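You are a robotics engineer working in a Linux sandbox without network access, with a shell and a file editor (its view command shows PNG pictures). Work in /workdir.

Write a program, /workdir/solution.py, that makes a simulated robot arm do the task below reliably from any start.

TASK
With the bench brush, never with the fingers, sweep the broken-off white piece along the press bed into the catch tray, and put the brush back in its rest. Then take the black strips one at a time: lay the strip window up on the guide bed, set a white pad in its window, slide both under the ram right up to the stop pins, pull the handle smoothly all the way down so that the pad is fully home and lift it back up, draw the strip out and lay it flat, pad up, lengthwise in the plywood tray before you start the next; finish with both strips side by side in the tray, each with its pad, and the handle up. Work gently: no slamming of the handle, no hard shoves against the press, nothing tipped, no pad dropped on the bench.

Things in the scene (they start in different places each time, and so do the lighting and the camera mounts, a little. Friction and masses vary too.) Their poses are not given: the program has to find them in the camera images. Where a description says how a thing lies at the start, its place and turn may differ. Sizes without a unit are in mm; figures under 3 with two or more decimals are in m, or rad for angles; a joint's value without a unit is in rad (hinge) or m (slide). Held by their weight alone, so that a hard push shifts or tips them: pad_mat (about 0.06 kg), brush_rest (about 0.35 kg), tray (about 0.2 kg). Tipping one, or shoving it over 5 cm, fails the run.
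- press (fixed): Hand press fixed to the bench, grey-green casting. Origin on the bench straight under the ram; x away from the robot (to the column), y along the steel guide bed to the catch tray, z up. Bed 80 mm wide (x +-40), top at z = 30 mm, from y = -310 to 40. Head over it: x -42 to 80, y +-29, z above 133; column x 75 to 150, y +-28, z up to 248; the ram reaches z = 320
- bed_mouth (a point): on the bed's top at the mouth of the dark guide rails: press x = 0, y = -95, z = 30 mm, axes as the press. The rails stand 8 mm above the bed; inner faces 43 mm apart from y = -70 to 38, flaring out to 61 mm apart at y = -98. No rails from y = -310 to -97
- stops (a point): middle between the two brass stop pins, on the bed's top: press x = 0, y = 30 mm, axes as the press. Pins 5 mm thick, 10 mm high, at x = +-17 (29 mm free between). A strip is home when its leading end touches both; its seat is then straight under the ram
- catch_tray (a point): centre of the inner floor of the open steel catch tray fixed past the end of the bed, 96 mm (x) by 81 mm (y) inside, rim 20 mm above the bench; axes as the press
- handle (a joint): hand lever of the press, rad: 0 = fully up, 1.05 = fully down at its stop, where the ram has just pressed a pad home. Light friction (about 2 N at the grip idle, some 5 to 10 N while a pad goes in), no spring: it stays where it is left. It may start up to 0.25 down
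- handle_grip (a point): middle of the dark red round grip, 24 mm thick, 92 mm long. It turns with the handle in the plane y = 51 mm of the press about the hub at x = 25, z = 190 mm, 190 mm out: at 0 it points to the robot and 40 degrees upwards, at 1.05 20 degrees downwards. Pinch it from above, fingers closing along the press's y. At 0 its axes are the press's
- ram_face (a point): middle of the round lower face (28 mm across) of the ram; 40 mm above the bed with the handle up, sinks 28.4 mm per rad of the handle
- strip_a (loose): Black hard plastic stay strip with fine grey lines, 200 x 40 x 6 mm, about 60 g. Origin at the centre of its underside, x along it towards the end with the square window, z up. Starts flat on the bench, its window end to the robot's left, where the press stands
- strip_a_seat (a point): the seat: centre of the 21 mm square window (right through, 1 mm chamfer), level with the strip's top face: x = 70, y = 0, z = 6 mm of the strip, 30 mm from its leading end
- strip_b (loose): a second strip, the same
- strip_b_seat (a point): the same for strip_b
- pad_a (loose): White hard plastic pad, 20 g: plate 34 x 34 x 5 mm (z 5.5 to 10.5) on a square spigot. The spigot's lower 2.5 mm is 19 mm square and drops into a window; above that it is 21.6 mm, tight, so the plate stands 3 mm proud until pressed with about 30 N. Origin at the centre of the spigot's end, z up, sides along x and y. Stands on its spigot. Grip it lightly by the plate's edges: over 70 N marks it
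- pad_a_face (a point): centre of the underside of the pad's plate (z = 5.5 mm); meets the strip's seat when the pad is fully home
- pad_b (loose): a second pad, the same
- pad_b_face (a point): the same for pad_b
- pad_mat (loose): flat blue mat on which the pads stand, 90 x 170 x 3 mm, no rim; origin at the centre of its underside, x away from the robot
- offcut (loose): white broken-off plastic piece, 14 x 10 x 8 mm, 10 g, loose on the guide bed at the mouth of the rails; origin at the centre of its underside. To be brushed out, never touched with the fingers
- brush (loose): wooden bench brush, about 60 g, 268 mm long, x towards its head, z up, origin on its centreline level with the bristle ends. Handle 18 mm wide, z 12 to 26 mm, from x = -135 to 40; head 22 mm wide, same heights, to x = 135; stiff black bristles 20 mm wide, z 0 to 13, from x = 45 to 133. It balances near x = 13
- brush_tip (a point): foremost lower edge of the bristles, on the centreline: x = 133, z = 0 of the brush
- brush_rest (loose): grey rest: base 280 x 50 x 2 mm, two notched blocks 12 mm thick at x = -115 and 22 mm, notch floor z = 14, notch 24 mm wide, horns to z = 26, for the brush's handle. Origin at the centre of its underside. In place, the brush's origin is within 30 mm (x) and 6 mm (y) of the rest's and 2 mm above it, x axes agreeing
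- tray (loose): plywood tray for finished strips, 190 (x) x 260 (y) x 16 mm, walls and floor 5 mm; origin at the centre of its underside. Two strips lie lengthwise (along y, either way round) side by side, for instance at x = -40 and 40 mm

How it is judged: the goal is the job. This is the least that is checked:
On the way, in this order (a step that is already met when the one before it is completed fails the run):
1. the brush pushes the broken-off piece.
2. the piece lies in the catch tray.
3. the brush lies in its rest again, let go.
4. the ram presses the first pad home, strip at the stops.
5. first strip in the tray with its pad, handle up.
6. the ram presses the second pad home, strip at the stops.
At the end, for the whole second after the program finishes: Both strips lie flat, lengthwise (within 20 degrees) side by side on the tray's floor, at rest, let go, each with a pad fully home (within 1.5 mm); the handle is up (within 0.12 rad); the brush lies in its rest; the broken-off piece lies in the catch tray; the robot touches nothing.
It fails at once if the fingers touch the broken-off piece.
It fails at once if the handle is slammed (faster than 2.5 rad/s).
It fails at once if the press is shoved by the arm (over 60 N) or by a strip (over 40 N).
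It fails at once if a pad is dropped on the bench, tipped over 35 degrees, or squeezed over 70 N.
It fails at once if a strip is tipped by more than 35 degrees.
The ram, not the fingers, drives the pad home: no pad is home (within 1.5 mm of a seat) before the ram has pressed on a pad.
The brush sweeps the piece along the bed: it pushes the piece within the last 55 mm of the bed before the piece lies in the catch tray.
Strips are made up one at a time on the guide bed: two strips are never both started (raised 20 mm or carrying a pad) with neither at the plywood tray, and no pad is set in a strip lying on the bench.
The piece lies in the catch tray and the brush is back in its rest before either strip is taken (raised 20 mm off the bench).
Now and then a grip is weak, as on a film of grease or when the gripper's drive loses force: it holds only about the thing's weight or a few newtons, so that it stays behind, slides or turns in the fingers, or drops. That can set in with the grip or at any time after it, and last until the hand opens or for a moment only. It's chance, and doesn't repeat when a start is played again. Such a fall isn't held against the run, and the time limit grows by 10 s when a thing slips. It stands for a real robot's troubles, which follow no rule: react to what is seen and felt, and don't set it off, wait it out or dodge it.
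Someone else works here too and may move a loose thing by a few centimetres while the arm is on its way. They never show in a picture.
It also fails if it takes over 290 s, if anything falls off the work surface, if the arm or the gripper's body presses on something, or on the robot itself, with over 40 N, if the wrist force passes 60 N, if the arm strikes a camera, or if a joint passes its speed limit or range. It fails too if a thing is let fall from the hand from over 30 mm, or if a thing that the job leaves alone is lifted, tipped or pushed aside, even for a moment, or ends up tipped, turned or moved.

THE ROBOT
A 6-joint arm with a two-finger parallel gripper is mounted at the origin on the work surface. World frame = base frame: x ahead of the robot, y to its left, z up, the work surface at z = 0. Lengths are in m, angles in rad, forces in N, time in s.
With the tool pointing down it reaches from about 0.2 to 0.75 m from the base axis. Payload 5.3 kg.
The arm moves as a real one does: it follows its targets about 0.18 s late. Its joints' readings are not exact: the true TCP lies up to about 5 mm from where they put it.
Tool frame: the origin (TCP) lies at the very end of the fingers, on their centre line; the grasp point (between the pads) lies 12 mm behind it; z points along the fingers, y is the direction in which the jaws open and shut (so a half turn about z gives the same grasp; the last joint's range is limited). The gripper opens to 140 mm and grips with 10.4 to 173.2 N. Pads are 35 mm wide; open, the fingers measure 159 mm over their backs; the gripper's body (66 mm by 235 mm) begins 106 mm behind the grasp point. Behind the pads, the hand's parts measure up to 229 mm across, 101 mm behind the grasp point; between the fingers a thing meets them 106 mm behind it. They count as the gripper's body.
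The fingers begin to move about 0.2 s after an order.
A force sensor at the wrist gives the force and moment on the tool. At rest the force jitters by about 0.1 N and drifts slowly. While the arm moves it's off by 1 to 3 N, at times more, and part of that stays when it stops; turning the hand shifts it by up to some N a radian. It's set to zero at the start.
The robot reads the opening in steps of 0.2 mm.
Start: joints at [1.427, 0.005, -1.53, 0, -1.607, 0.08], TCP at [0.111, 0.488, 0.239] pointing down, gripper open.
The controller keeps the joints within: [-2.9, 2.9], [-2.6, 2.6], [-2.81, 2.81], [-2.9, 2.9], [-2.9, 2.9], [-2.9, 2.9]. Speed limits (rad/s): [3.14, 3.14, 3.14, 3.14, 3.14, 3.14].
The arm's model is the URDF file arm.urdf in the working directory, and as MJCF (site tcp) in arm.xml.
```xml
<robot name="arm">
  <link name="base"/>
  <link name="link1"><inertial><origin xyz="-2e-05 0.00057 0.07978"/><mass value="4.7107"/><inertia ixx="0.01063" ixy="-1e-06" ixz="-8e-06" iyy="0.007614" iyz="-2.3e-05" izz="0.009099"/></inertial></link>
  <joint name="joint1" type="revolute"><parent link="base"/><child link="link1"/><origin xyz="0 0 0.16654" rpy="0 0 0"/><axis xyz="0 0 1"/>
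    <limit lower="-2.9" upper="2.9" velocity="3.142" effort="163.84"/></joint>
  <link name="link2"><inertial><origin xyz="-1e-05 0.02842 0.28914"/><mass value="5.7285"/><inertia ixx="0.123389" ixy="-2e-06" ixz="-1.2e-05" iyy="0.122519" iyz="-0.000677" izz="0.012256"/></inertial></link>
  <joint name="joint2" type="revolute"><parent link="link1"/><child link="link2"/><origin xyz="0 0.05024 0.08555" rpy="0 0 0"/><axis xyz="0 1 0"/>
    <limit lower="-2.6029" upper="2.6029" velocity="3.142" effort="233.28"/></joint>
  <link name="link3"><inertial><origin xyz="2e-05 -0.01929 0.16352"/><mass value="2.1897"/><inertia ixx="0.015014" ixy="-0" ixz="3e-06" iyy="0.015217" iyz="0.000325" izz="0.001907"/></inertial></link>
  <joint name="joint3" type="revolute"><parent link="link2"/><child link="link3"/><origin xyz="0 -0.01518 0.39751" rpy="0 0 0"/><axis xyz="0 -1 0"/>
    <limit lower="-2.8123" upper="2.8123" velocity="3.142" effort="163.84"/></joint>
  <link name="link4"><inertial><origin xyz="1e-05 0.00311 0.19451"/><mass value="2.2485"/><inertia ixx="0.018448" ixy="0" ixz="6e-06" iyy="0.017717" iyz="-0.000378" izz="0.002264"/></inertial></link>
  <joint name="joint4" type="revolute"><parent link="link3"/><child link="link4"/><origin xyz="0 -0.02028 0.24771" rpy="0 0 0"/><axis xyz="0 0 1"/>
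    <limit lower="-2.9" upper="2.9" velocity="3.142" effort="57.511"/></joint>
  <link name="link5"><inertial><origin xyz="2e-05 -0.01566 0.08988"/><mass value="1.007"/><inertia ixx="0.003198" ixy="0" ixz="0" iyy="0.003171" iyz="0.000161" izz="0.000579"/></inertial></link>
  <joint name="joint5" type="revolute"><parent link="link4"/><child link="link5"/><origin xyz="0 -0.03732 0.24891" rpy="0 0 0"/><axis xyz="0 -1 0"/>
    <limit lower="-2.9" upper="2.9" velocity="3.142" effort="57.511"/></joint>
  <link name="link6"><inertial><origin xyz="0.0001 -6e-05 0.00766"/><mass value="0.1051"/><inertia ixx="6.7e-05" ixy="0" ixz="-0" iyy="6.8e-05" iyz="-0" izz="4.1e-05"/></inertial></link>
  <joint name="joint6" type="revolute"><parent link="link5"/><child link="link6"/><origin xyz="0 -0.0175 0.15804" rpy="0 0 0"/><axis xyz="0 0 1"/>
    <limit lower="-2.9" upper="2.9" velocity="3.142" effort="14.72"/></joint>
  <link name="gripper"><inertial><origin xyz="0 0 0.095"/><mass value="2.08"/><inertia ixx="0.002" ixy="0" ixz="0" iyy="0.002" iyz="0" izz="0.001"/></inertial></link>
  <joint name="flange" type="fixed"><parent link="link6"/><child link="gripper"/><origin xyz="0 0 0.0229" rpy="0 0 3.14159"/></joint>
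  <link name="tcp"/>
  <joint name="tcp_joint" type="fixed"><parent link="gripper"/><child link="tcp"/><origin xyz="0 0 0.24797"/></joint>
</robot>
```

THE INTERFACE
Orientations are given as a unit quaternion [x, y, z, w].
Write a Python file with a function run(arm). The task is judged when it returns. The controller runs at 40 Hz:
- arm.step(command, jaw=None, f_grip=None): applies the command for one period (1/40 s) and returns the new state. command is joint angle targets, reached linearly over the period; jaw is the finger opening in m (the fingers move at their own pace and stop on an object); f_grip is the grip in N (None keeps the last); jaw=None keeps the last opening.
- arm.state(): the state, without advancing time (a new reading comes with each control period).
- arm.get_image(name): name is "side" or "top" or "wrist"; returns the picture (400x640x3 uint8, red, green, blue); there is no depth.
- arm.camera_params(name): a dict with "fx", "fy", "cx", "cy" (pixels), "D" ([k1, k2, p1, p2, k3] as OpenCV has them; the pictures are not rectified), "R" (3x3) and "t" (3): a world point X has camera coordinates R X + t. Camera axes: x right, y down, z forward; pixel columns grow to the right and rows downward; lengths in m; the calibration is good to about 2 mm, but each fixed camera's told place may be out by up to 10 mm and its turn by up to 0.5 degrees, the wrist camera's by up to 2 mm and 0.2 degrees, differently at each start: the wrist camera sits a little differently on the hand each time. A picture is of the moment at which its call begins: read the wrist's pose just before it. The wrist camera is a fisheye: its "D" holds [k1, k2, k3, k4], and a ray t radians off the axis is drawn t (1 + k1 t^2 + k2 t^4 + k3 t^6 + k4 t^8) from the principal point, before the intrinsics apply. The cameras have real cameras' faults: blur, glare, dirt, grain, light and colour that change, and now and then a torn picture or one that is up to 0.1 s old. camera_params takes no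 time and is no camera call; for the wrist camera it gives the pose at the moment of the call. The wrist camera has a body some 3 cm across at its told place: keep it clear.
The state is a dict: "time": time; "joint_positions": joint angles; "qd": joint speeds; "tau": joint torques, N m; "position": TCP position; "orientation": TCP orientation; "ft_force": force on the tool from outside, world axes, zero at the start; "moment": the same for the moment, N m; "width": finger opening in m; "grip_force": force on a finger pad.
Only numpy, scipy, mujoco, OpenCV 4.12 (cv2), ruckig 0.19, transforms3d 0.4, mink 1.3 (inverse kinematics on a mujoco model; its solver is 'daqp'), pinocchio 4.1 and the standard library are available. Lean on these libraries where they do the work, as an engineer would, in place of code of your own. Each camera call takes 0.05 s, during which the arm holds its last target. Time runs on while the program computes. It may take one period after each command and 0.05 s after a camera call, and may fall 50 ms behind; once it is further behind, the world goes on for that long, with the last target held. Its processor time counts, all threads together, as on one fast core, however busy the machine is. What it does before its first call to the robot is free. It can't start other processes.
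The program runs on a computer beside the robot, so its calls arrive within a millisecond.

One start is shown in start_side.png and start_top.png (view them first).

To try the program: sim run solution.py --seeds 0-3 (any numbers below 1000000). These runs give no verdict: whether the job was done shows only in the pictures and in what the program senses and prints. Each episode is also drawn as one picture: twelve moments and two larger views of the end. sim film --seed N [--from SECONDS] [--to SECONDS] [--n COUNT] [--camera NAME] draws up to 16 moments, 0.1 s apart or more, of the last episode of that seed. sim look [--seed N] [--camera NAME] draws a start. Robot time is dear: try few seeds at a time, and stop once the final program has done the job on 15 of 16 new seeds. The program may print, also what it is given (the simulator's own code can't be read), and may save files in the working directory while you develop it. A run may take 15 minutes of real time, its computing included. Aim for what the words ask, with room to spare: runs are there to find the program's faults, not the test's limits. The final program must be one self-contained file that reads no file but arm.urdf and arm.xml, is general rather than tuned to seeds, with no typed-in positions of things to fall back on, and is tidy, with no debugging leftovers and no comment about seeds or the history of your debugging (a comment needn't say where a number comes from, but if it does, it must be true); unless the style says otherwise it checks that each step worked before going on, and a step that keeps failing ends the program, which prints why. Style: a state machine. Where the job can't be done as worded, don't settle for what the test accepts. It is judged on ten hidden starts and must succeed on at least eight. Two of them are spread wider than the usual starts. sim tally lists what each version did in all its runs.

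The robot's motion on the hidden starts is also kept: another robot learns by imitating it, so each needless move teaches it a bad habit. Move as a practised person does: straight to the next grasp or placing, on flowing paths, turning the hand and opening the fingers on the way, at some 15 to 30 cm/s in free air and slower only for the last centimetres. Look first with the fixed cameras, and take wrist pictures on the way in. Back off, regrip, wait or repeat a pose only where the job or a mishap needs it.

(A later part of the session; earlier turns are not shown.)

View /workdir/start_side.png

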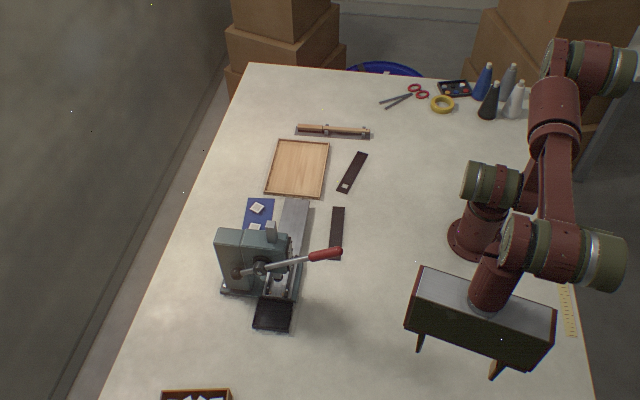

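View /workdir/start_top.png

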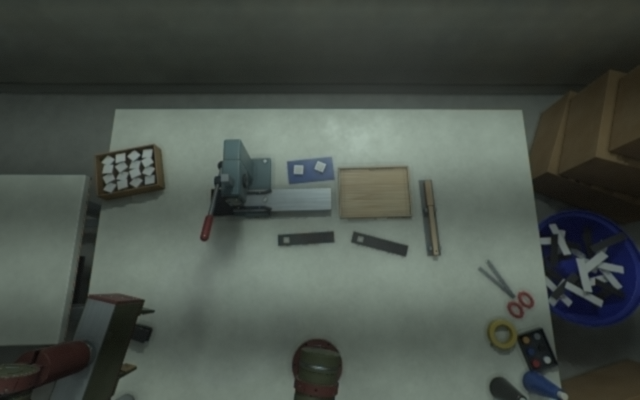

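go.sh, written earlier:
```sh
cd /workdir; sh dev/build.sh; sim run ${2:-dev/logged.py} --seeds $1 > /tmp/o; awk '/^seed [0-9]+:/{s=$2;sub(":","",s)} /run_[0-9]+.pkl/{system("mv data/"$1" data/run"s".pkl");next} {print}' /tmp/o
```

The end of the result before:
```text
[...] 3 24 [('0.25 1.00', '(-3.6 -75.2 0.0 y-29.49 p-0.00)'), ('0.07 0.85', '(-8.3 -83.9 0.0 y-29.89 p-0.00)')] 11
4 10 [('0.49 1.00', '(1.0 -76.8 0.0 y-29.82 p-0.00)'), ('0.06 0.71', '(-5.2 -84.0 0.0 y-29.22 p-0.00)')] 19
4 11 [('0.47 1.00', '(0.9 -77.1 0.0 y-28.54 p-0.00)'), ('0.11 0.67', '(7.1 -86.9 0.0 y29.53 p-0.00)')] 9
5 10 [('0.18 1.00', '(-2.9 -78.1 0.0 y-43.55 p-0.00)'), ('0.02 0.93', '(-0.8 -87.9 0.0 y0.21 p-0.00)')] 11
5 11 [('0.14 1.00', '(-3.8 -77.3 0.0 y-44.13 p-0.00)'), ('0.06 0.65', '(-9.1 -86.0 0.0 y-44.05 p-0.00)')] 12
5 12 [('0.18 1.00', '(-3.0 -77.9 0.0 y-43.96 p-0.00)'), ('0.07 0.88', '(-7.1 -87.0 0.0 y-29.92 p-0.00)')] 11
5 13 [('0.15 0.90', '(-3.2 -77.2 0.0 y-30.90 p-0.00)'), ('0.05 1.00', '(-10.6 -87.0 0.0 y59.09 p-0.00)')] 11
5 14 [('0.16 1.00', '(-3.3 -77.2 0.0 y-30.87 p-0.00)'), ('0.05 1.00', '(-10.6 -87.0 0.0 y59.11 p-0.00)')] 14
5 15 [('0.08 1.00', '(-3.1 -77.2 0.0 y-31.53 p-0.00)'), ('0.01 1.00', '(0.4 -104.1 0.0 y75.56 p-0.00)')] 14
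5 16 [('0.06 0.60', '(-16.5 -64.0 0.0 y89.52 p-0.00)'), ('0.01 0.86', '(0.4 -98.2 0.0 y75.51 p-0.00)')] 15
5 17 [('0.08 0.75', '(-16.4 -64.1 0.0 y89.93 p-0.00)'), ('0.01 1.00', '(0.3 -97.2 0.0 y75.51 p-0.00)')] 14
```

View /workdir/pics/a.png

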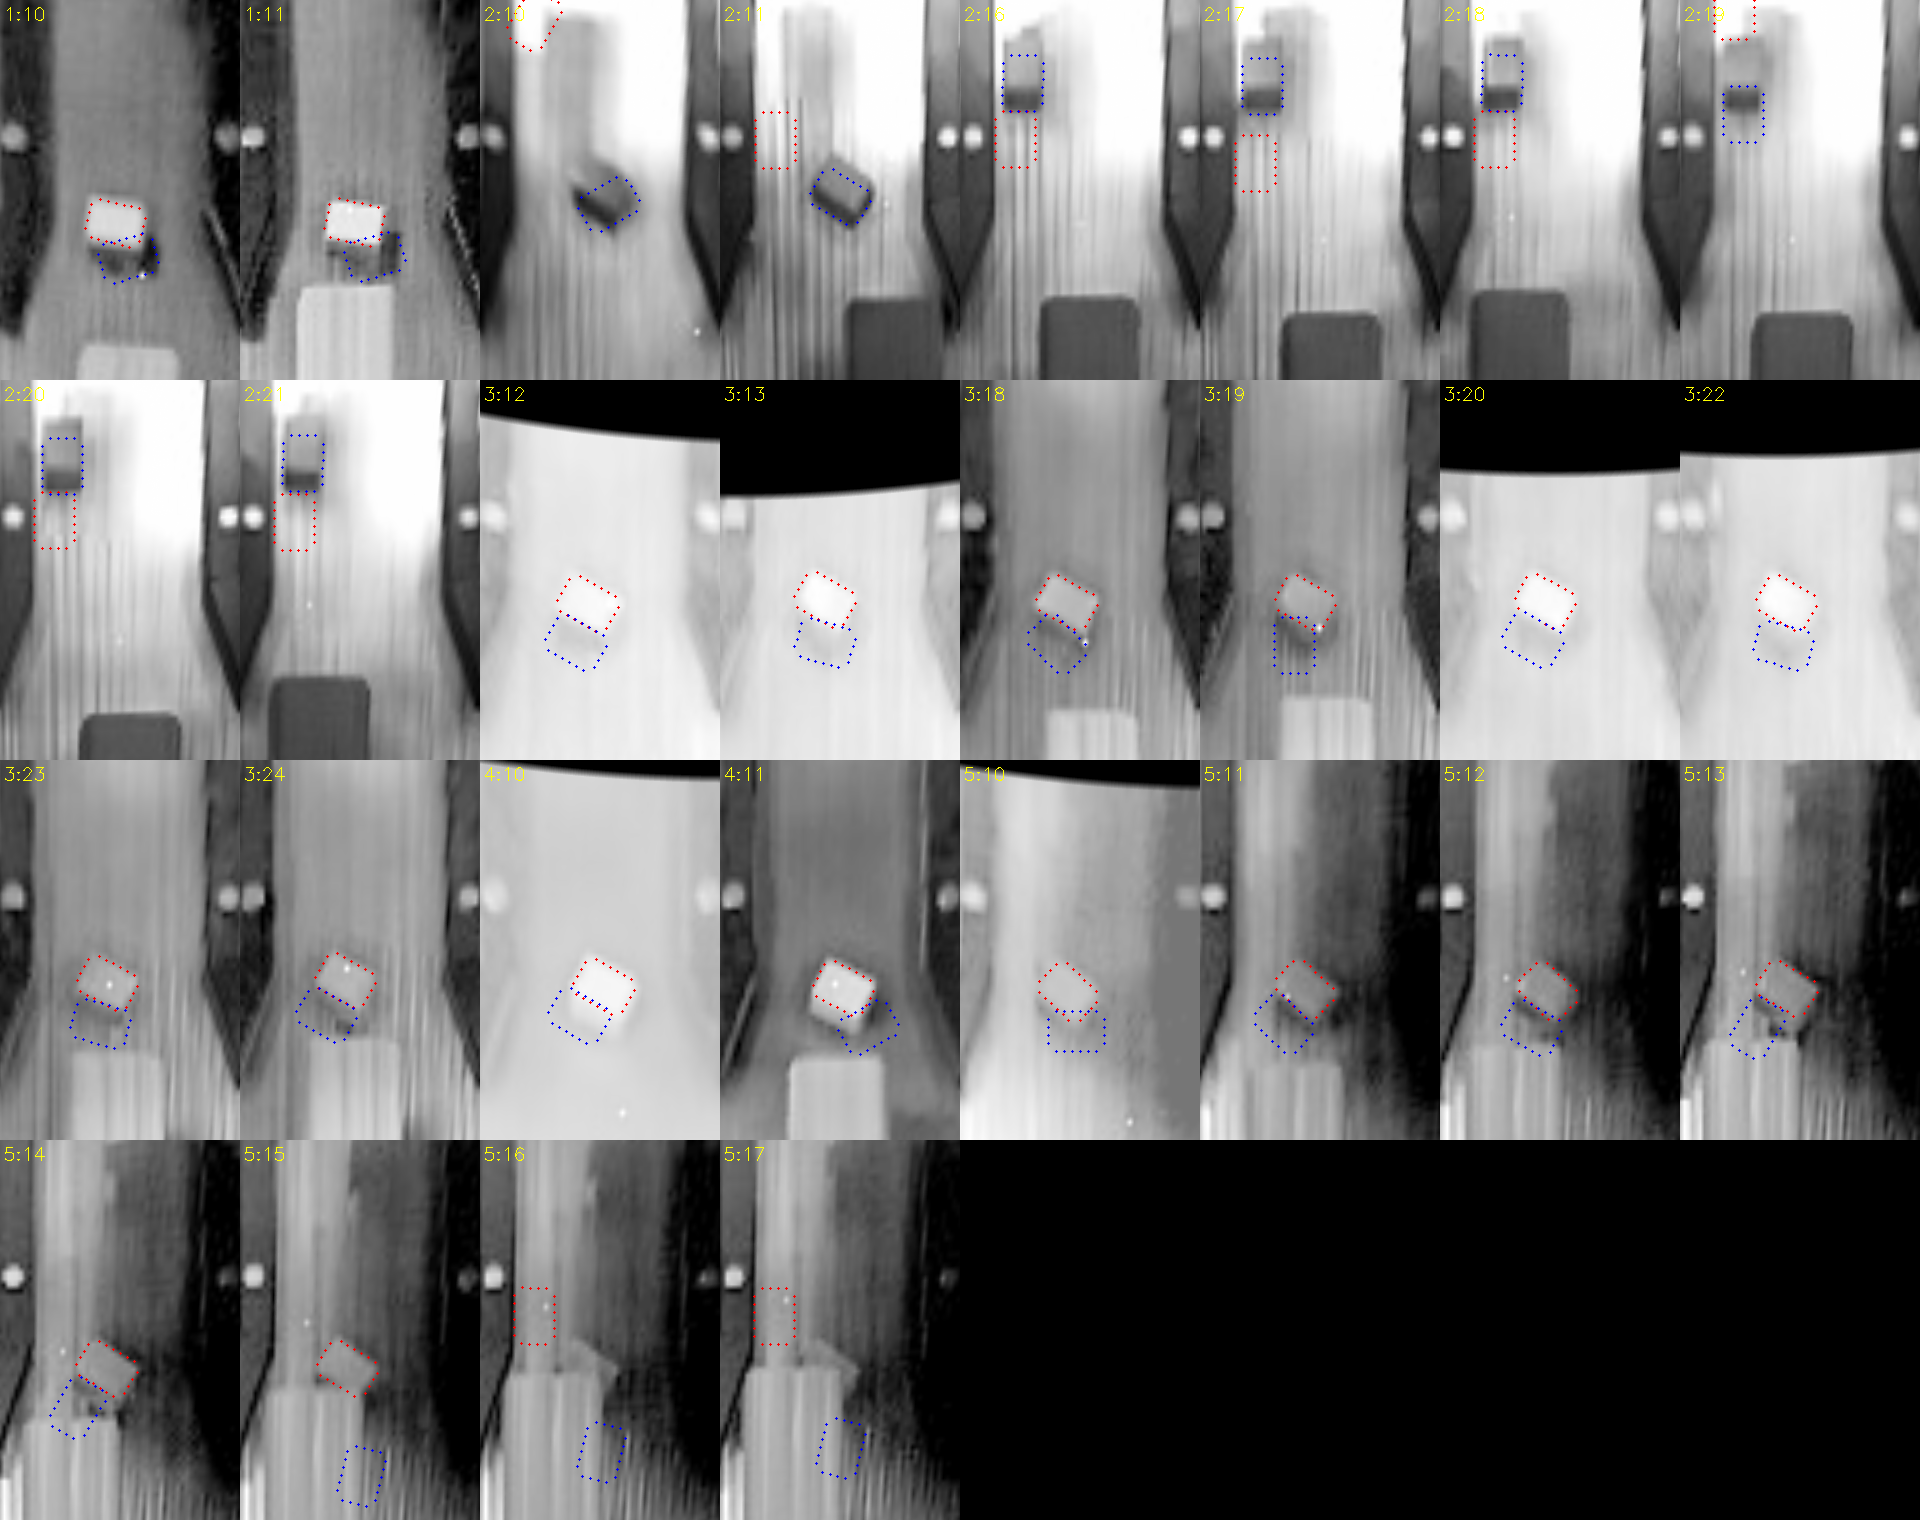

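```bash
cd /workdir && cat dev/p1_vision.py dev/p2_models.py
```

```bash
cd /workdir && sed -n 1,430p dev/p3_job.py
```

```bash
cd /workdir && sed -n '431,$p' dev/p3_job.py
```

```bash
cd /workdir && cat dev/p4_log.py dev/go.sh dev/off.py dev/coarse.py dev/ed.py dev/sum.py dev/mv.py; ls data
```

```text
"""Sweep the press bed with the brush, then fit, press and stow a pad in each of two strips.

The job is a state machine (class Job). Things are found by fitting edge models of them to the
pictures: roughly with the fixed cameras, finely with the wrist camera on the way in. Every
contact is felt for with the force sensor. Lengths are in m, except in the models, which are in mm.
"""
from collections import Counter, deque, namedtuple
from copy import copy

import cv2
import mink
import mujoco
import numpy as np
import ruckig
from scipy.ndimage import median_filter
from scipy.spatial.transform import Rotation

cv2.setNumThreads(1)

MM = 1e-3
QUARTER = np.pi / 2


# ---------------------------------------------------------------- frames

def frame(x=0.0, y=0.0, z=0.0, yaw=0.0, pitch=0.0, roll=0.0):
    """4x4 transform from a position and turns about z, then y, then x."""
    cy, sy, cp, sp, cr, sr = np.cos(yaw), np.sin(yaw), np.cos(pitch), np.sin(pitch), np.cos(roll), np.sin(roll)
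    return np.array([[cy * cp, cy * sp * sr - sy * cr, cy * sp * cr + sy * sr, x],
                     [sy * cp, sy * sp * sr + cy * cr, sy * sp * cr - cy * sr, y],
                     [-sp, cp * sr, cp * cr, z],
                     [0.0, 0.0, 0.0, 1.0]])


def apply(T, points):
    return np.asarray(points) @ T[:3, :3].T + T[:3, 3]


def between(A, B):
    """Frame B as seen from frame A."""
    return np.linalg.solve(A, B)


def heading(T):
    return np.arctan2(T[1, 0], T[0, 0])


def pitch_of(T):
    return -np.arcsin(T[2, 0])


def wrap(angle, period=2 * np.pi):
    return (angle + period / 2) % period - period / 2


def level(T, z=None):
    """The frame laid flat, at height z if that is given."""
    return frame(T[0, 3], T[1, 3], T[2, 3] if z is None else z, heading(T))


def raised(T, rise):
    return frame(z=rise) @ T


def at_height(T, z):
    return raised(T, z - T[2, 3])


def gap(A, B):
    """Horizontal distance between two frames."""
    return np.linalg.norm(A[:2, 3] - B[:2, 3])


def turns(limit, step):
    """Angles from -limit to limit degrees, in rad."""
    return np.radians(np.arange(-limit, limit + 0.01, step))


def box_points(box, count=2):
    """A grid of points, in m, over a box given as (x0, x1, y0, y1, z0, z1) in mm."""
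    axes = [np.linspace(low, high, count) for low, high in zip(box[0::2], box[1::2])]
    return np.stack(np.meshgrid(*axes), -1).reshape(-1, 3) * MM


# ---------------------------------------------------------------- edge models

class Model:
    """Straight edges (start, end, sign) of a thing, sampled into points.

    Sign 1: the colour channel is higher to the left of the edge, seen from above;
    -1: it is lower there; 0: either. If the thing has a thickness, it lies to the left of its
    edges, and a side that faces the camera shows its lower edge as the outline.
    """

    def __init__(self, channel, spacing, edges, thickness=0.0):
        self.channel, self.thickness = channel, thickness * MM
        self.sharp = channel in ("light", "shade", "white")     # colour edges are softer than these
        points, along, signs, owner = [], [], [], []
        for index, (start, end, sign) in enumerate(edges):
            start, end = np.array(start, float), np.array(end, float)
            length = np.linalg.norm(end - start)
            count = max(4, round(length / spacing))
            for share in (np.arange(count) + 1.0) / (count + 1):
                points.append((start + share * (end - start)) * MM)
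                along.append((end - start) / length)
                signs.append(sign)
                owner.append(index)
        self.points, self.along = np.array(points), np.array(along)
        self.signs, self.owner = np.array(signs), np.array(owner)

    def seen_from(self, eye):
        """The points of the outline for an eye given in the thing's frame."""
        sight = eye - self.points
        facing = self.along[:, 1] * sight[:, 0] > self.along[:, 0] * sight[:, 1]
        return self.points - np.outer(facing, (0.0, 0.0, self.thickness))

    def about(self, origin):
        """The same edges, measured from another origin."""
        twin = copy(self)
        twin.points = self.points - origin
        return twin

    def either_way(self):
        """The same edges, lighter or darker: for glare and for unusual backgrounds."""
        twin = copy(self)
        twin.signs = 0 * self.signs
        return twin


def outline(corners, z, sign):
    """Edges along a run of corners at height z."""
    return [((*a, z), (*b, z), sign) for a, b in zip(corners, corners[1:])]


def rectangle(half_x, half_y, z, sign, x=0):
    """Edges of a rectangle; sign 1 means higher inside."""
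    corners = [(x - half_x, -half_y), (x + half_x, -half_y), (x + half_x, half_y), (x - half_x, half_y)]
    return outline(corners + corners[:1], z, sign)


def mirrored(edges, axis):
    """The edges together with their mirror images across the given axis."""
    flip = np.where(np.arange(3) == axis, -1, 1)
    return edges + [(flip * np.array(end), flip * np.array(start), sign) for start, end, sign in edges]


#MODELS


# ---------------------------------------------------------------- pictures

HAND_ROW = 272          # the gripper's body fills the wrist picture from about this row down
Fit = namedtuple("Fit", "pose support seen")


class View:
    """One picture with its camera, and the means to find edge models in it."""

    def __init__(self, image, params, fisheye=False):
        self.image = image.astype(np.float32)
        self.fisheye = fisheye
        self.focal = np.array([params["fx"], params["fy"]])
        self.centre = np.array([params["cx"], params["cy"]])
        self.distortion = np.array(params["D"], float)
        self.to_camera = np.eye(4)
        self.to_camera[:3, :3], self.to_camera[:3, 3] = params["R"], params["t"]
        self.clear = np.zeros(image.shape[:2], np.uint8)
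        self.clear[3:-3, 3:-3] = 1
        self.channels = {}

    @property
    def eye(self):
        return np.linalg.inv(self.to_camera)[:3, 3]

    def project(self, points):
        local = apply(self.to_camera, points)
        across, depth = local[..., :2], local[..., 2:]
        radius = np.sqrt(across[..., :1] ** 2 + across[..., 1:] ** 2) + 1e-12
        if self.fisheye:
            off_axis = np.arctan2(radius, depth)
            terms = self.distortion
        else:
            off_axis = radius / np.maximum(depth, 1e-3)
            terms = self.distortion[[0, 1, 4]]
        drawn = off_axis * np.polyval([*terms[::-1], 1.0], off_axis ** 2)
        return across * (drawn / radius) * self.focal + self.centre

    def hide(self, pose, box):
        """Leave out what a box (mm) at a pose covers."""
        pixels = self.project(apply(pose, box_points(box, 3)))
        cv2.fillConvexPoly(self.clear, cv2.convexHull(np.round(pixels).astype(np.int32)), 0)

    def channel(self, name):
        if name not in self.channels:
            red, green, blue = cv2.split(self.image)
            if name == "light":
                plane = (red + green + blue) / 3
            elif name == "shade":   # on a log scale, to see into shadows as well as into glare
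                light = self.channel("light")
                plane = 60 * cv2.log(light + 0.15 * float(light[:HAND_ROW:8, ::8].mean()) + 2)
            elif name == "white":
                plane = (red + green) / 2
            else:
                floor = 0.25 * float(green[::8, ::8].mean()) + 2
                high, low = {"wood": (red, blue), "blue": (blue, red), "red": (red, green)}[name]
                plane = cv2.GaussianBlur(100 * (high + floor) / (high + low + 2 * floor), (0, 0), 0.7)
            self.channels[name] = plane
        return self.channels[name]

    @staticmethod
    def sample(plane, pixels, interpolation=cv2.INTER_LINEAR):
        return cv2.remap(plane, pixels.astype(np.float32), None, interpolation)

    def visible(self, pixels):
        return self.sample(self.clear, pixels, cv2.INTER_NEAREST) > 0

    def plan(self, name, plane, xs, ys):
        """A channel redrawn on a grid in the xy plane of a frame, and where it is in sight."""
        grid = np.stack(np.broadcast_arrays(xs[:, None], ys[None, :], 0.0), -1)
        pixels = self.project(apply(plane, grid))
        return self.sample(self.channel(name), pixels), self.visible(pixels)

    def search(self, model, guess, reach, turns, cell, count=1, apart=0.0):
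        """The best places for the model within reach (x, y) of the guess, as (score, pose).

        A model point scores on an edge that runs its way, loses a little off one, and is neutral out of sight.
        """
        height = np.median(model.points[:, 2])
        eye = apply(np.linalg.inv(guess), self.eye)
        points = model.seen_from(eye)
        shapes = []
        for turn in turns:
            spin = frame(yaw=turn)
            ends = apply(spin, np.stack([points, points + model.along * MM]))
            flat = (eye + (ends - eye) * (height - eye[2]) / (ends[..., 2:] - eye[2]))[..., :2]
            along = flat[1] - flat[0]
            left = along[:, ::-1] * (-1, 1) / np.linalg.norm(along, axis=1, keepdims=True)
            shapes.append((np.round(flat[0] / cell).astype(int), left.astype(np.float32)))
        margin = np.max([np.abs(cells).max(0) for cells, _ in shapes], 0)
        span = np.ceil(np.broadcast_to(reach, 2) / cell).astype(int)
        xs, ys = (np.arange(-n, n + 1) * cell for n in span + margin)
        picture, clear = self.plan(model.channel, guess @ frame(z=height), xs, ys)
        picture = cv2.GaussianBlur(picture, (0, 0), 0.8)
        slope_x, slope_y = cv2.Sobel(picture, -1, 0, 1), cv2.Sobel(picture, -1, 1, 0)
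        size = cv2.magnitude(slope_x, slope_y)
        noise = 4 * np.median(size[clear][::7]) + 2 if clear.any() else 1.0
        clear = cv2.erode(clear.astype(np.float32), None)
        gain = clear / (size + np.float32(noise))
        slope_x, slope_y = slope_x * gain, slope_y * gain
        rows, columns = 2 * span + 1
        scores = np.zeros((len(turns), rows, columns), np.float32)
        for score, (cells, left) in zip(scores, shapes):
            for edge in range(model.owner[-1] + 1):
                members = np.flatnonzero(model.owner == edge)
                sign, normal = int(model.signs[members[0]]), left[members[0]]
                response = slope_x * normal[0] + slope_y * normal[1]
                response = (response * sign if sign else np.abs(response) * 0.7) - 0.22 * clear
                for row, column in cells[members] + margin:
                    score += response[row:row + rows, column:column + columns]
        found = []
        x, y = np.arange(-span[0], span[0] + 1) * cell, np.arange(-span[1], span[1] + 1) * cell
        for _ in range(count):
            turn, row, column = np.unravel_index(np.argmax(scores), scores.shape)
            found.append((scores[turn, row, column] / len(model.points),
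                          guess @ frame(x[row], y[column], 0.0, turns[turn])))
            scores[:, np.hypot(x[:, None] - x[row], y[None, :] - y[column]) < apart] = -np.inf
        return found

    def edges(self, model, points, pose, reach):
        """For each point: its pixel, its normal, the offset to the edge there, a weight, and if it is in sight."""
        pixels = self.project(apply(pose, points))
        along = self.project(apply(pose, points + model.along * MM)) - pixels
        along /= np.linalg.norm(along, axis=1, keepdims=True)
        left = along[:, ::-1] * (1, -1)
        offsets = np.arange(-reach - 1.5, reach + 1.6, 0.5)
        line = pixels[:, None] + offsets[None, :, None] * left[:, None]
        plane = self.channel(model.channel)
        profile = sum(self.sample(plane, line + step * along[:, None]) for step in (-1.5, 0.0, 1.5)) / 3
        high, low = (profile[:, 4:] + profile[:, 3:-1]) / 2, (profile[:, 1:-3] + profile[:, :-4]) / 2
        rise = np.where(model.signs[:, None] == 0, np.abs(high - low), (high - low) * model.signs[:, None])
        offsets = offsets[2:-2]
        merit = rise * np.exp(-0.5 * (offsets / reach) ** 2)
        faint = 0.04 * profile.mean(1) + 1.0 if model.channel in ("light", "white") else 2.0 if model.sharp else 0.6
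        if model.channel == "light":  # a dark thing's own edge before that of its shadow
            merit = merit / (np.minimum(high, low) + 0.1 * profile.max(1, keepdims=True) + 2)
        crest = (rise[:, 1:-1] >= rise[:, :-2]) & (rise[:, 1:-1] >= rise[:, 2:])
        peak = 1 + np.argmax(merit[:, 1:-1] * crest, 1)
        rows = np.arange(len(peak))
        before, top, after = (rise[rows, peak + k] for k in (-1, 0, 1))
        offset = offsets[peak] + 0.25 * np.clip((after - before) / np.maximum(2 * top - before - after, 1e-6), -1, 1)
        seen = self.visible(pixels[:, None])[:, 0]
        return pixels, left, offset, np.clip(top / faint - 0.5, 0, 1) * crest[rows, peak - 1] * seen, seen

    def fit(self, model, guess, freedom, reaches=(4, 3, 2)):
        """Pull the model on to the picture's edges.

        Freedom is how far the guess may be out in its own (x, y, z, yaw, pitch, roll); 0 is fixed.
        Support is the share of the points in sight that end up on an edge.
        """
        points = model.seen_from(apply(np.linalg.inv(guess), self.eye))
        free = np.flatnonzero(freedom)
        prior = np.diag(1 / np.array(freedom)[free] ** 2)
        change = np.zeros(6)
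        for reach in reaches:
            pixels, left, offset, weight, _ = self.edges(model, points, guess @ frame(*change), reach)
            nudged = [self.project(apply(guess @ frame(*(change + 1e-4 * np.eye(6)[k])), points)) for k in free]
            jacobian = np.stack([((moved - pixels) * left).sum(1) / 1e-4 for moved in nudged], 1)
            step = np.zeros(len(free))
            for spread in np.linspace(reach, max(0.3 * reach, 0.6), 5):
                trust = weight / (1 + ((offset - jacobian @ step) / spread) ** 2) ** 2
                step = np.linalg.solve(jacobian.T @ (jacobian * trust[:, None]) + prior,
                                       jacobian.T @ (trust * offset) - prior @ change[free])
            change[free] += step
        pose = guess @ frame(*change)
        _, _, offset, weight, seen = self.edges(model, points, pose, 2)
        return Fit(pose, (weight * (np.abs(offset) < (1.2 if model.sharp else 1.7))).sum() / max(seen.sum(), 1), seen.mean())
OPEN_FINGERS = Model("light", 2, mirrored(
    [((-13, 70.9, 0), (11, 70.9, 0), -1), ((16.3, 73, 0), (16.3, 77.5, 0), -1),
     ((16.3, 79.6, 3), (16.3, 82.6, 45), -1), ((-16.7, 70.9, 22), (-17, 70.9, 2), -1)], 1)).about((0, 0.4 * MM, 0))
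STRIP_RIM = rectangle(100, 20, 5.7, -1)
STRIP_ENDS = STRIP_RIM[1::2]
WINDOW = outline([(59.5, -10.5), (59.5, 10.5), (80.5, 10.5), (80.5, -10.5), (59.5, -10.5)], 5.3, -1)
STRIP = Model("light", 7, STRIP_RIM + STRIP_ENDS + WINDOW, 5.3)
STRIP_NOSE = Model("light", 2, outline([(0, -20), (15, -20), (15, 20), (0, 20)], 5.7, -1), 5.3)
PADDED_STRIP = Model("light", 7, mirrored(outline([(-100, -20), (45, -20)], 5.7, -1), 1) + 2 * STRIP_ENDS
                     + 2 * rectangle(17, 17, 12.5, 1, x=70), 5.0)
PAD = Model("white", 3, rectangle(17, 17, 10.2, 1), 4.4)
MAT = Model("blue", 12, rectangle(45, 85, 3, 1))
TRAY = Model("wood", 14, rectangle(95, 130, 16, 1), 16)
REST = Model("light", 9, rectangle(140, 25, 2, -1) + 2 * mirrored(outline([(140, 12), (140, 25)], 2, -1), 1))
BRUSH = Model("wood", 7, mirrored(outline([(-135, -9), (38, -9)], 25, 1) + outline([(42, -11), (135, -11)], 25, 1), 1)
              + 2 * outline([(135, -9), (135, 9)], 25, 1) + outline([(-135, 7), (-135, -7)], 25, 1), 11)
BED_RIM = outline([(-40, -105), (-40, -310), (40, -310), (40, -105)], 30, 0)
BASE_SIDES = outline([(-55, 0), (-55, -88)], 8, -1) + outline([(165, -88), (165, -35)], 13, -1)
BASE_FRONT = outline([(-54, -90), (-43, -90)], 10, -1) + outline([(65, -90), (165, -90)], 13, -1)
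RAIL = (outline([(21.5, -15), (21.5, -70), (30.5, -98)], 35, -1)
        + outline([(30.5, -98), (39, -95)], 38, -1) + outline([(30.5, -68), (30.5, -15)], 38, -1))
SCREW = outline([(26.8 + 2.8 * np.cos(a), -55 + 2.8 * np.sin(a)) for a in np.linspace(0, 2 * np.pi, 7)], 39, 1)
SCREWS = Model("shade", 2, mirrored(SCREW, 0))
BETWEEN_SCREWS = np.array([0, -0.055, 0])
PRESS_NEAR = Model("light", 6, mirrored(RAIL, 0) + BED_RIM + BASE_SIDES)
PRESS_ROUGH = Model("shade", 8, mirrored(RAIL, 0) + BED_RIM + BASE_SIDES + BASE_FRONT)
PRESS_FOOT = (outline([(50, 50), (50, 126), (-50, 126), (-50, 46)], 8, -1) + outline([(160, 38), (55, 38)], 2, -1)
              + outline([(-55, 40), (-55, -88)], 4, -1) + outline([(-40, -130), (-40, -310), (40, -310)], 30, 0))
PRESS_LOW = Model("light", 10, PRESS_FOOT)
PRESS_FROM_SIDE = Model("light", 8, PRESS_FOOT + outline([(20, -25), (140, -25)], 245, 0)
                        + outline([(147, -22), (147, 22)], 244, -1) + [((147, 25, 235), (147, 25, 70), -1)]
                        + outline([(140, 26), (-35, 26)], 244, 0))
PRESS_FROM_TOP = Model("light", 8, BED_RIM + BASE_SIDES + BASE_FRONT + outline([(-55, 40), (-55, 0)], 5, -1)
                       + outline([(-50, 124), (-50, 46)], 5, -1) + outline([(-35, -26), (145, -26)], 244, 0)
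                       + outline([(148, -24), (148, 25), (70, 25)], 244, -1))
```

```text


# ---------------------------------------------------------------- the robot

PERIOD = 1 / 40
SERVO_LAG = 0.09        # the part of the arm's lag that leading the targets takes out, s
JOINT_FRICTION = np.array([3.2, 4.9, 4.0, 4.5, 4.5, 1.6]) * 1e-3    # as target offsets, rad
FRICTION_LAG = 0.25     # how long the arm's own controller takes to make up for it when slow and free, s
TURN_RADIUS = 0.2       # a turn of the hand counts as a move of this many m per rad
ACCELERATION, JERK = 0.9, 7.0
FREE, CARRY, NEAR, TOUCH = 0.28, 0.24, 0.10, 0.008      # speeds, m/s
BUMP_FORCE = 32.0
GIVE = 0.45 * MM         # how fast the hand yields to a force, m/s per N
FINGERS_DOWN = np.diag([1.0, -1.0, -1.0])               # the tool frame in the hand frame


class Mishap(Exception):
    """Something slipped, was bumped or cannot be seen."""

    def __init__(self, reason, take_afresh=False):
        super().__init__(reason)
        self.take_afresh = take_afresh


class Redo(Exception):
    """A check failed, and the job goes back to the given state."""

    def __init__(self, reason, state):
        super().__init__(reason)
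        self.state = state


def pose_vector(hand):
    """(x, y, z, yaw, pitch) of a hand frame, with the yaw that suits the last joint."""
    bearing = np.arctan2(hand[1, 3], hand[0, 3])
    return np.array([*hand[:3, 3], bearing + wrap(heading(hand) - bearing), pitch_of(hand)])


def span(change):
    return max(np.linalg.norm(change[:3]), TURN_RADIUS * np.abs(change[3:]).max())


class Stroke:
    """One jerk-limited move along path(0..1). Strokes overlap and add up to a flowing motion."""

    def __init__(self, start, path, length, speed):
        self.start, self.path, self.length = start, path, max(length, 1e-6)
        request = ruckig.InputParameter(1)
        request.current_position, request.target_position = [0.0], [self.length]
        request.max_velocity, request.max_acceleration, request.max_jerk = [speed], [ACCELERATION], [JERK]
        self.profile = ruckig.Trajectory(1)
        ruckig.Ruckig(1).calculate(request, self.profile)
        self.end = start + self.profile.duration
        self.total = path(1.0)

    def offset(self, clock):
        return self.path(self.profile.at_time(min(clock, self.end) - self.start)[0][0] / self.length)


class Robot:
    """Moves the hand frame: origin at the TCP, x towards the wrist camera, z up the fingers."""

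    def __init__(self, arm):
        self.arm = arm
        self.joints = mink.Configuration(mujoco.MjModel.from_xml_path("arm.xml"))
        self.task = mink.FrameTask("tcp", "site", position_cost=1.0, orientation_cost=1.0)
        self.state = arm.state()
        self.joints.update(np.array(self.state["joint_positions"]))
        self.base = pose_vector(self.hand)
        self.pose = self.base.copy()
        self.trail = deque([self.pose], maxlen=12)
        self.strokes = []
        self.clock = self.state["time"]
        self.forces = deque([np.array(self.state["ft_force"])] * 12, maxlen=12)
        self.tare = np.zeros(3)
        self.direction, self.made_up = np.zeros(6), np.zeros(6)
        self.opening, self.grip_force = self.state["width"], 20.0
        self.held_width = None      # the opening while something is gripped
        self.yielding = None        # projector, in the hand frame, on to the directions that yield
        self.guarded = True
        self.camera_fix = np.eye(4)

    @property
    def hand(self):
        T = np.eye(4)
        T[:3, :3] = Rotation.from_quat(self.state["orientation"]).as_matrix() @ FINGERS_DOWN
        T[:3, 3] = self.state["position"]
        return T

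    @property
    def goal(self):
        return self.base + sum(stroke.total for stroke in self.strokes)

    @property
    def goal_frame(self):
        return frame(*self.goal)

    @property
    def force(self):
        return self.forces[-1] - self.tare

    def zero_force(self):
        self.tare = np.mean(list(self.forces)[-4:], 0)

    def tick(self):
        """Run one control period, watching for bumps and slips."""
        elapsed = np.clip(self.arm.state()["time"] + PERIOD - self.clock, PERIOD, 3 * PERIOD)
        late = self.arm.state()["time"] + PERIOD - self.clock - elapsed
        for stroke in self.strokes:     # after a long hold the motion resumes where it was
            stroke.start, stroke.end = stroke.start + late, stroke.end + late
        self.clock += elapsed + late
        if self.yielding is not None:
            axes = self.hand[:3, :3]
            push = axes @ self.yielding @ axes.T @ self.force
            self.base[:3] += GIVE * PERIOD * push * max(0.0, 1 - 2.5 / (np.linalg.norm(push) + 1e-9))
        self.base += sum(stroke.total for stroke in self.strokes if stroke.end <= self.clock)
        self.strokes = [stroke for stroke in self.strokes if stroke.end > self.clock]
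        self.pose = self.base + sum(stroke.offset(self.clock) for stroke in self.strokes)
        self.trail.append(self.pose)
        before = self.joints.q
        self.solve()
        command = self.led_target(self.joints.q - before, elapsed)
        self.state = self.arm.step(command, jaw=self.opening, f_grip=self.grip_force)
        self.forces.append(np.array(self.state["ft_force"]))
        if self.guarded and np.linalg.norm(self.forces[-1]) > BUMP_FORCE:
            self.back_off()
            raise Mishap("the hand bumped into something")
        if self.guarded and self.held_width is not None and self.state["width"] < self.held_width - 3 * MM:
            self.held_width = None
            self.opening = self.state["width"]
            self.brake()
            raise Mishap("it slipped from the fingers")

    def led_target(self, change, elapsed):
        """The joint target, led against the arm's lag and, after a reversal, against its friction."""
        self.direction = np.clip(self.direction + change / 4e-4, -1, 1)
        if np.abs(change).max() < 0.3 * elapsed and np.linalg.norm(self.forces[-1]) < 5:
            self.made_up += (self.direction - self.made_up) * elapsed / FRICTION_LAG
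        return self.joints.q + change * SERVO_LAG / elapsed + JOINT_FRICTION * (self.direction - self.made_up)

    def solve(self):
        target = frame(*self.pose)
        target[:3, :3] = target[:3, :3] @ FINGERS_DOWN
        self.task.set_target(mink.SE3.from_matrix(target))
        for _ in range(2):
            self.joints.integrate_inplace(mink.solve_ik(self.joints, [self.task], 1.0, "daqp", 1e-6), 1.0)

    def halt(self):
        """Stop at a contact: hold the pose that the hand is really at."""
        self.base, self.strokes = pose_vector(self.hand), []
        self.pose = self.base.copy()

    def back_off(self):
        """Stop at a contact and head back a little the way the hand came."""
        self.halt()
        retreat = self.trail[0] - self.base
        self.go(frame(*(self.base + retreat * min(1.0, 0.015 / (span(retreat) + 1e-9)))), NEAR)

    def brake(self):
        """Give up the planned motion and run out."""
        self.base, self.strokes = self.pose.copy(), []

    def wait(self, seconds):
        for _ in range(round(seconds / PERIOD)):
            self.tick()

    def finish(self, within=0.0):
        """Run until no more than the given distance is left."""
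        while self.strokes and span(self.goal - self.pose) > within:
            self.tick()

    def arrive_over(self, within):
        """Run until all but the descent is within the given distance of its end."""
        self.tick()
        while self.strokes and span((self.goal - self.pose) * (1, 1, 0, 1, 1)) > within:
            self.tick()

    def steady(self):
        """After trouble: let a retreat run out, unwatched, so that it is not taken for new trouble."""
        self.guarded, self.yielding = False, None
        if np.linalg.norm(self.forces[-1]) > 8:
            self.wait(0.4)
        self.guarded = True

    def go(self, hand, speed, blend=np.inf):
        """Head for a hand frame, starting once the earlier moves are within blend of their end."""
        self.finish(blend)
        change = pose_vector(hand) - self.goal
        self.strokes.append(Stroke(self.clock, lambda share: share * change, span(change), speed))

    def follow(self, curve, length, speed, blend=np.inf):
        """Like go, along the hand frames curve(0..1)."""
        self.finish(blend)
        start = pose_vector(curve(0.0))
        self.strokes.append(Stroke(self.clock, lambda share: pose_vector(curve(share)) - start, length, speed))

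    def feel(self, direction, travel, speed=TOUCH, force=2.5):
        """End the present move with a creep in a direction; stop and return True on contact."""
        self.finish(6 * MM)
        calm = max([stroke.end for stroke in self.strokes], default=self.clock) + 0.15
        self.go(frame(*np.multiply(direction, travel)) @ self.goal_frame, speed)
        while self.strokes:
            self.tick()
            resistance = np.dot(np.mean(list(self.forces)[:5], 0) - self.forces[-1], direction)
            if resistance > force + 3.0 * (self.clock < calm):      # the sensor is off while the arm brakes
                self.halt()
                return True
        return False

    def grip(self, width, force):
        """Close on a thing of the given width; the fingers set off as the hand arrives."""
        self.finish(0.4 * MM)
        self.opening, self.grip_force = 0.0, force
        widths = []
        for _ in range(round(1.5 / PERIOD)):
            self.tick()
            widths.append(self.state["width"])
            if len(widths) > 11 and widths[-4] - widths[-1] < 0.3 * MM:
                break
        if abs(widths[-1] - width) > 3 * MM:
            raise Mishap(f"the fingers closed to {widths[-1] / MM:.0f} mm, not {width / MM:.0f} mm")
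        self.held_width = widths[-1]

    def release(self, opening):
        self.held_width, self.opening = None, opening
        clear = min(opening - MM, self.state["width"] + 5 * MM)
        for _ in range(round(1.0 / PERIOD)):
            self.tick()
            if self.state["width"] > clear:
                break

    def look(self):
        """A wrist picture, with the hand's own parts left out; view.hand is where the hand was."""
        self.state = self.arm.state()
        params = self.arm.camera_params("wrist")
        view = View(self.arm.get_image("wrist"), params, fisheye=True)
        view.hand = self.hand
        view.to_camera = view.to_camera @ view.hand @ self.camera_fix @ np.linalg.inv(view.hand)
        view.clear[HAND_ROW:] = 0
        half = self.state["width"] / MM / 2
        for side in (-1, 1):
            view.hide(view.hand, (-19, 19, side * (half - 1), side * (half + 14), -1, 100))
            view.hide(view.hand, (-24, 24, side * (half + 2), side * (half + 60), 98, 118))
        return view

    def fixed_look(self, name, count=1):
        """A fixed camera's picture; the median of several is rid of grain and tears."""
        images = [self.arm.get_image(name) for _ in range(count)]
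        return View(images[0] if count == 1 else np.sort(images, 0)[count // 2], self.arm.camera_params(name))

    def calibrate_wrist(self):
        """Find how the wrist camera sits from where it sees the open fingers."""
        offsets = []
        for _ in range(3):
            view = self.look()
            view.clear[:] = 1
            fit = view.fit(OPEN_FINGERS, view.hand, (2 * MM, 2 * MM, 2 * MM, 0, 0, 0))
            if fit.support > 0.6:
                offsets.append(between(view.hand, fit.pose)[:3, 3])
        if offsets:
            self.camera_fix = frame(*np.median(offsets, 0))


# ---------------------------------------------------------------- the scene

BED = 0.030
PRESS_HEAD = [(-46, 80, -29, 29, 133, 248), (-14, 14, -14, 14, 60, 320)]
PRESS_TALL = PRESS_HEAD + [(75, 150, -28, 28, 0, 248), (-170, 90, 39, 63, 150, 355)]
PRESS_RAILS = [(18, 39, -98, 38, 30, 38), (-39, -18, -98, 38, 30, 38)]
PRESS_SOLIDS = [(-40, 40, -310, 40, 0, 30), (-55, 165, -90, 40, 0, 15), (-50, 50, 40, 126, 0, 20),
                (21, 39, -98, 38, 30, 38), (-39, -21, -98, 38, 30, 38)]
TRAY_SOLIDS = [(-95, 95, -130, 130, 0, 5), (-95, -90, -130, 130, 0, 16), (90, 95, -130, 130, 0, 16),
               (-95, 95, -130, -125, 0, 16), (-95, 95, 125, 130, 0, 16)]
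REST_SOLIDS = [(-140, 140, -25, 25, 0, 2), (-121, -109, -22, 22, 0, 14), (16, 28, -22, 22, 0, 14)]
ON_PLANE = (0.01, 0.01, 0, 0.1, 0, 0)


class Thing:
    """Something on the bench: its edge model, its boxes (mm), and where it was last seen."""

    def __init__(self, model, solids, pose, width=None):
        self.model, self.solids, self.pose, self.width = model, solids, pose, width
        self.placed = None      # where the hand left it: more exact than a picture, unless it has been moved

    def heights(self, points):
        """How high the thing's low boxes stand above its origin over each point; -inf beside them."""
        x, y, _ = apply(np.linalg.inv(level(self.pose)), points).T / MM
        tops = [np.where((x >= x0) & (x <= x1) & (y >= y0) & (y <= y1), top * MM, -np.inf)
                for x0, x1, y0, y1, _, top in self.solids if top < 50]
        return np.max(tops, 0)


def hand_spheres(opening):
    """Centres (hand frame) and radii of spheres round the fingers, the body and the camera."""
    half = opening / MM / 2
    spheres = [(x, side * (half + out), z, 0) for x in (-17, 0, 17) for side in (-1, 1)
               for out, z in ((0, 0), (10, 0), (11, 12), (12, 28))]
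    spheres += [(x, y, z, 10) for x in (-33, 33) for y in range(-117, 118, 26) for z in (115, 160, 205)]
    spheres = np.array(spheres + [(83, 18, 207, 26)]) * MM
    return spheres[:, :3], spheres[:, 3]


def clearance(hand, opening, things):
    """The least room between the hand and those boxes of the things that stand above its fingertips."""
    centres, radii = hand_spheres(opening)
    room = np.inf
    for thing in things:
        local = apply(between(thing.pose, hand), centres)
        for box in np.array(thing.solids) * MM:
            if thing.pose[2, 3] + box[5] > hand[2, 3] + 2.5 * MM:
                outside = np.maximum(box[0::2] - local, local - box[1::2])
                distance = np.linalg.norm(np.maximum(outside, 0), axis=1) + np.minimum(outside.max(1), 0)
                room = min(room, (distance - radii).min())
    return room


def handle_frame(press, angle):
    """The lever's frame: origin at the hub, the grip along -x."""
    return press @ frame(0.025, 0.051, 0.190, 0, np.radians(40) - angle)


def bright_spots(picture):
    """How far each cell of a 1 mm plan view stands out as a spot the size of the broken-off piece."""
    return cv2.GaussianBlur(cv2.morphologyEx(cv2.GaussianBlur(picture, (0, 0), 1.2), cv2.MORPH_TOPHAT,
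                                             np.ones((23, 23))), (0, 0), 3)


# ---------------------------------------------------------------- the job

TRAVEL_HEIGHT, LOOK_HEIGHT, CARRY_HEIGHT = 0.085, 0.046, 0.047
DOWN = (0.0, 0.0, -1.0)
BRUSH_GRASP = frame(-0.012, 0, 0.010, 0, -0.31)     # near its balance, leaning clear of the press
STRIP_GRASP_HEIGHT = 0.8 * MM
STRIP_TAIL = -0.075         # where a strip is held to reach the stops with the camera clear of the head
PAD_GRASP_HEIGHT = 5.2 * MM
PAD_SEATED = frame(0.070, 0, 0.0035)                # a pad set in a window, in the strip's frame
STRIP_LAID = frame(0, -0.215, BED, QUARTER)         # in the press's frame
STRIP_HOME = frame(0, -0.070, BED, QUARTER)
HANDLE_GRASP = frame(-0.190, 0, 0, 0, -0.44) @ frame(z=-0.015)
HANDLE_STOP, HANDLE_RADIUS = 1.05, 0.190
MAX_TRIES = 4


class Job:
    """The state machine: each state is a method that does one step, checks it and returns the next."""

    def __init__(self, robot):
        self.robot = robot
        self.floor = 0.0            # the bench's height as the joints read it
        self.press_seen_near = False
        self.sweeps, self.swept = 0, False
        self.strip = self.pad = None
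        self.stage = None           # of the present strip: bare, loaded or pressed
        self.stowed = []
        self.target = None          # the loose thing being fetched or carried
        self.held = None            # its pose in the hand frame
        self.astray = False         # after a mishap it may sit askew in the fingers
        self.handle_angle = 0.0
        self.retake = self.survey   # the state that takes the present thing afresh

    def run(self):
        state, failures = self.survey, Counter()
        while state is not None:
            try:
                state = state()
            except (Mishap, Redo) as trouble:
                step = state.__name__, len(self.stowed)
                failures[step] += 1
                if failures[step] >= MAX_TRIES:
                    print(f"Stopped: {state.__name__} keeps failing: {trouble}.")
                    return
                print(f"{state.__name__}: {trouble}; trying again.")
                if isinstance(trouble, Redo):
                    state = trouble.state
                elif self.held is None or self.robot.held_width is None or trouble.take_afresh or failures[step] > 1:
                    state = self.recover
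                self.robot.steady()
        print("Done: the bed is swept and both strips lie in the tray with their pads pressed home.")

    # ------------------------------------------------------------ knowing where things are

    def others(self, *left_out):
        things = [self.press, self.tray, self.mat, self.rest, self.brush, *self.strips, *self.pads]
        return [thing for thing in things if thing not in left_out]

    def in_press(self, pose):
        return between(self.press.pose, pose)[:3, 3]

    def settle(self, thing, pose):
        """The pose with the height and pitch at which the thing would lie there."""
        pose = level(pose, self.floor)
        if thing in (self.tray, self.mat, self.rest):
            return pose
        under = [other for other in (self.press, self.tray, self.mat, self.rest, *self.strips) if other is not thing]
        x = np.arange(thing.solids[0][0], thing.solids[0][1] + 1, 2.0) * MM
        if thing.model is PAD:
            if gap(pose, self.strip.pose @ PAD_SEATED) < 2 * MM:
                return level(pose, (self.strip.pose @ PAD_SEATED)[2, 3])
            x = np.zeros(1)
        line = apply(pose, np.outer(x, (1, 0, 0)))
        ground = np.max([other.heights(line) + other.pose[2, 3] - self.floor for other in under] + [0 * x], 0)
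        balance = 0.0
        if thing is self.brush:     # its handle is 12 mm above its bristle ends
            ground, balance = ground - 0.012 * (x < 0.045), 0.013
        slopes = np.linspace(-0.3, 0.3, 121)
        rests = (ground - np.outer(slopes, x - balance)).max(1)
        best = np.argmin(rests + 1e-4 * np.abs(slopes))
        return pose @ frame(z=rests[best] - slopes[best] * balance, pitch=-np.arctan(slopes[best]))

    def find(self, view, thing, guess, reach=0.05, turn=20):
        """A good fit of the thing near a guess, or None."""
        angles = turns(45, 7.5) if thing.model is PAD else turns(turn, 2.5)
        cell = 3 * MM if thing in (self.tray, self.mat) or reach > 0.07 else 2 * MM
        twins = [other for other in self.others(thing) if thing.width and other.width == thing.width]
        if thing.model is PADDED_STRIP:
            for box in PRESS_HEAD + PRESS_RAILS:
                view.hide(self.press.pose, box)
        for model in (thing.model, thing.model.either_way())[:1 + view.fisheye]:
            for score, pose in view.search(model, guess, reach, angles, cell, 1 + len(twins), 0.03):
                if any(gap(pose, twin.pose) < 0.025 for twin in twins):
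                    continue
                fit = view.fit(model, self.settle(thing, pose), ON_PLANE)
                fit = view.fit(model, self.settle(thing, fit.pose), ON_PLANE, (2,))
                if fit.support > 0.6 and score > (0.0 if view.fisheye else 0.3) and fit.seen > (0.6 if thing.model is PAD else 0.2):
                    return fit
        return None

    def locate(self, view, thing, riders=(), **limits):
        """Update a thing's pose from a picture, and with it the riders that lie on it."""
        fit = self.find(view, thing, thing.pose, **limits)
```

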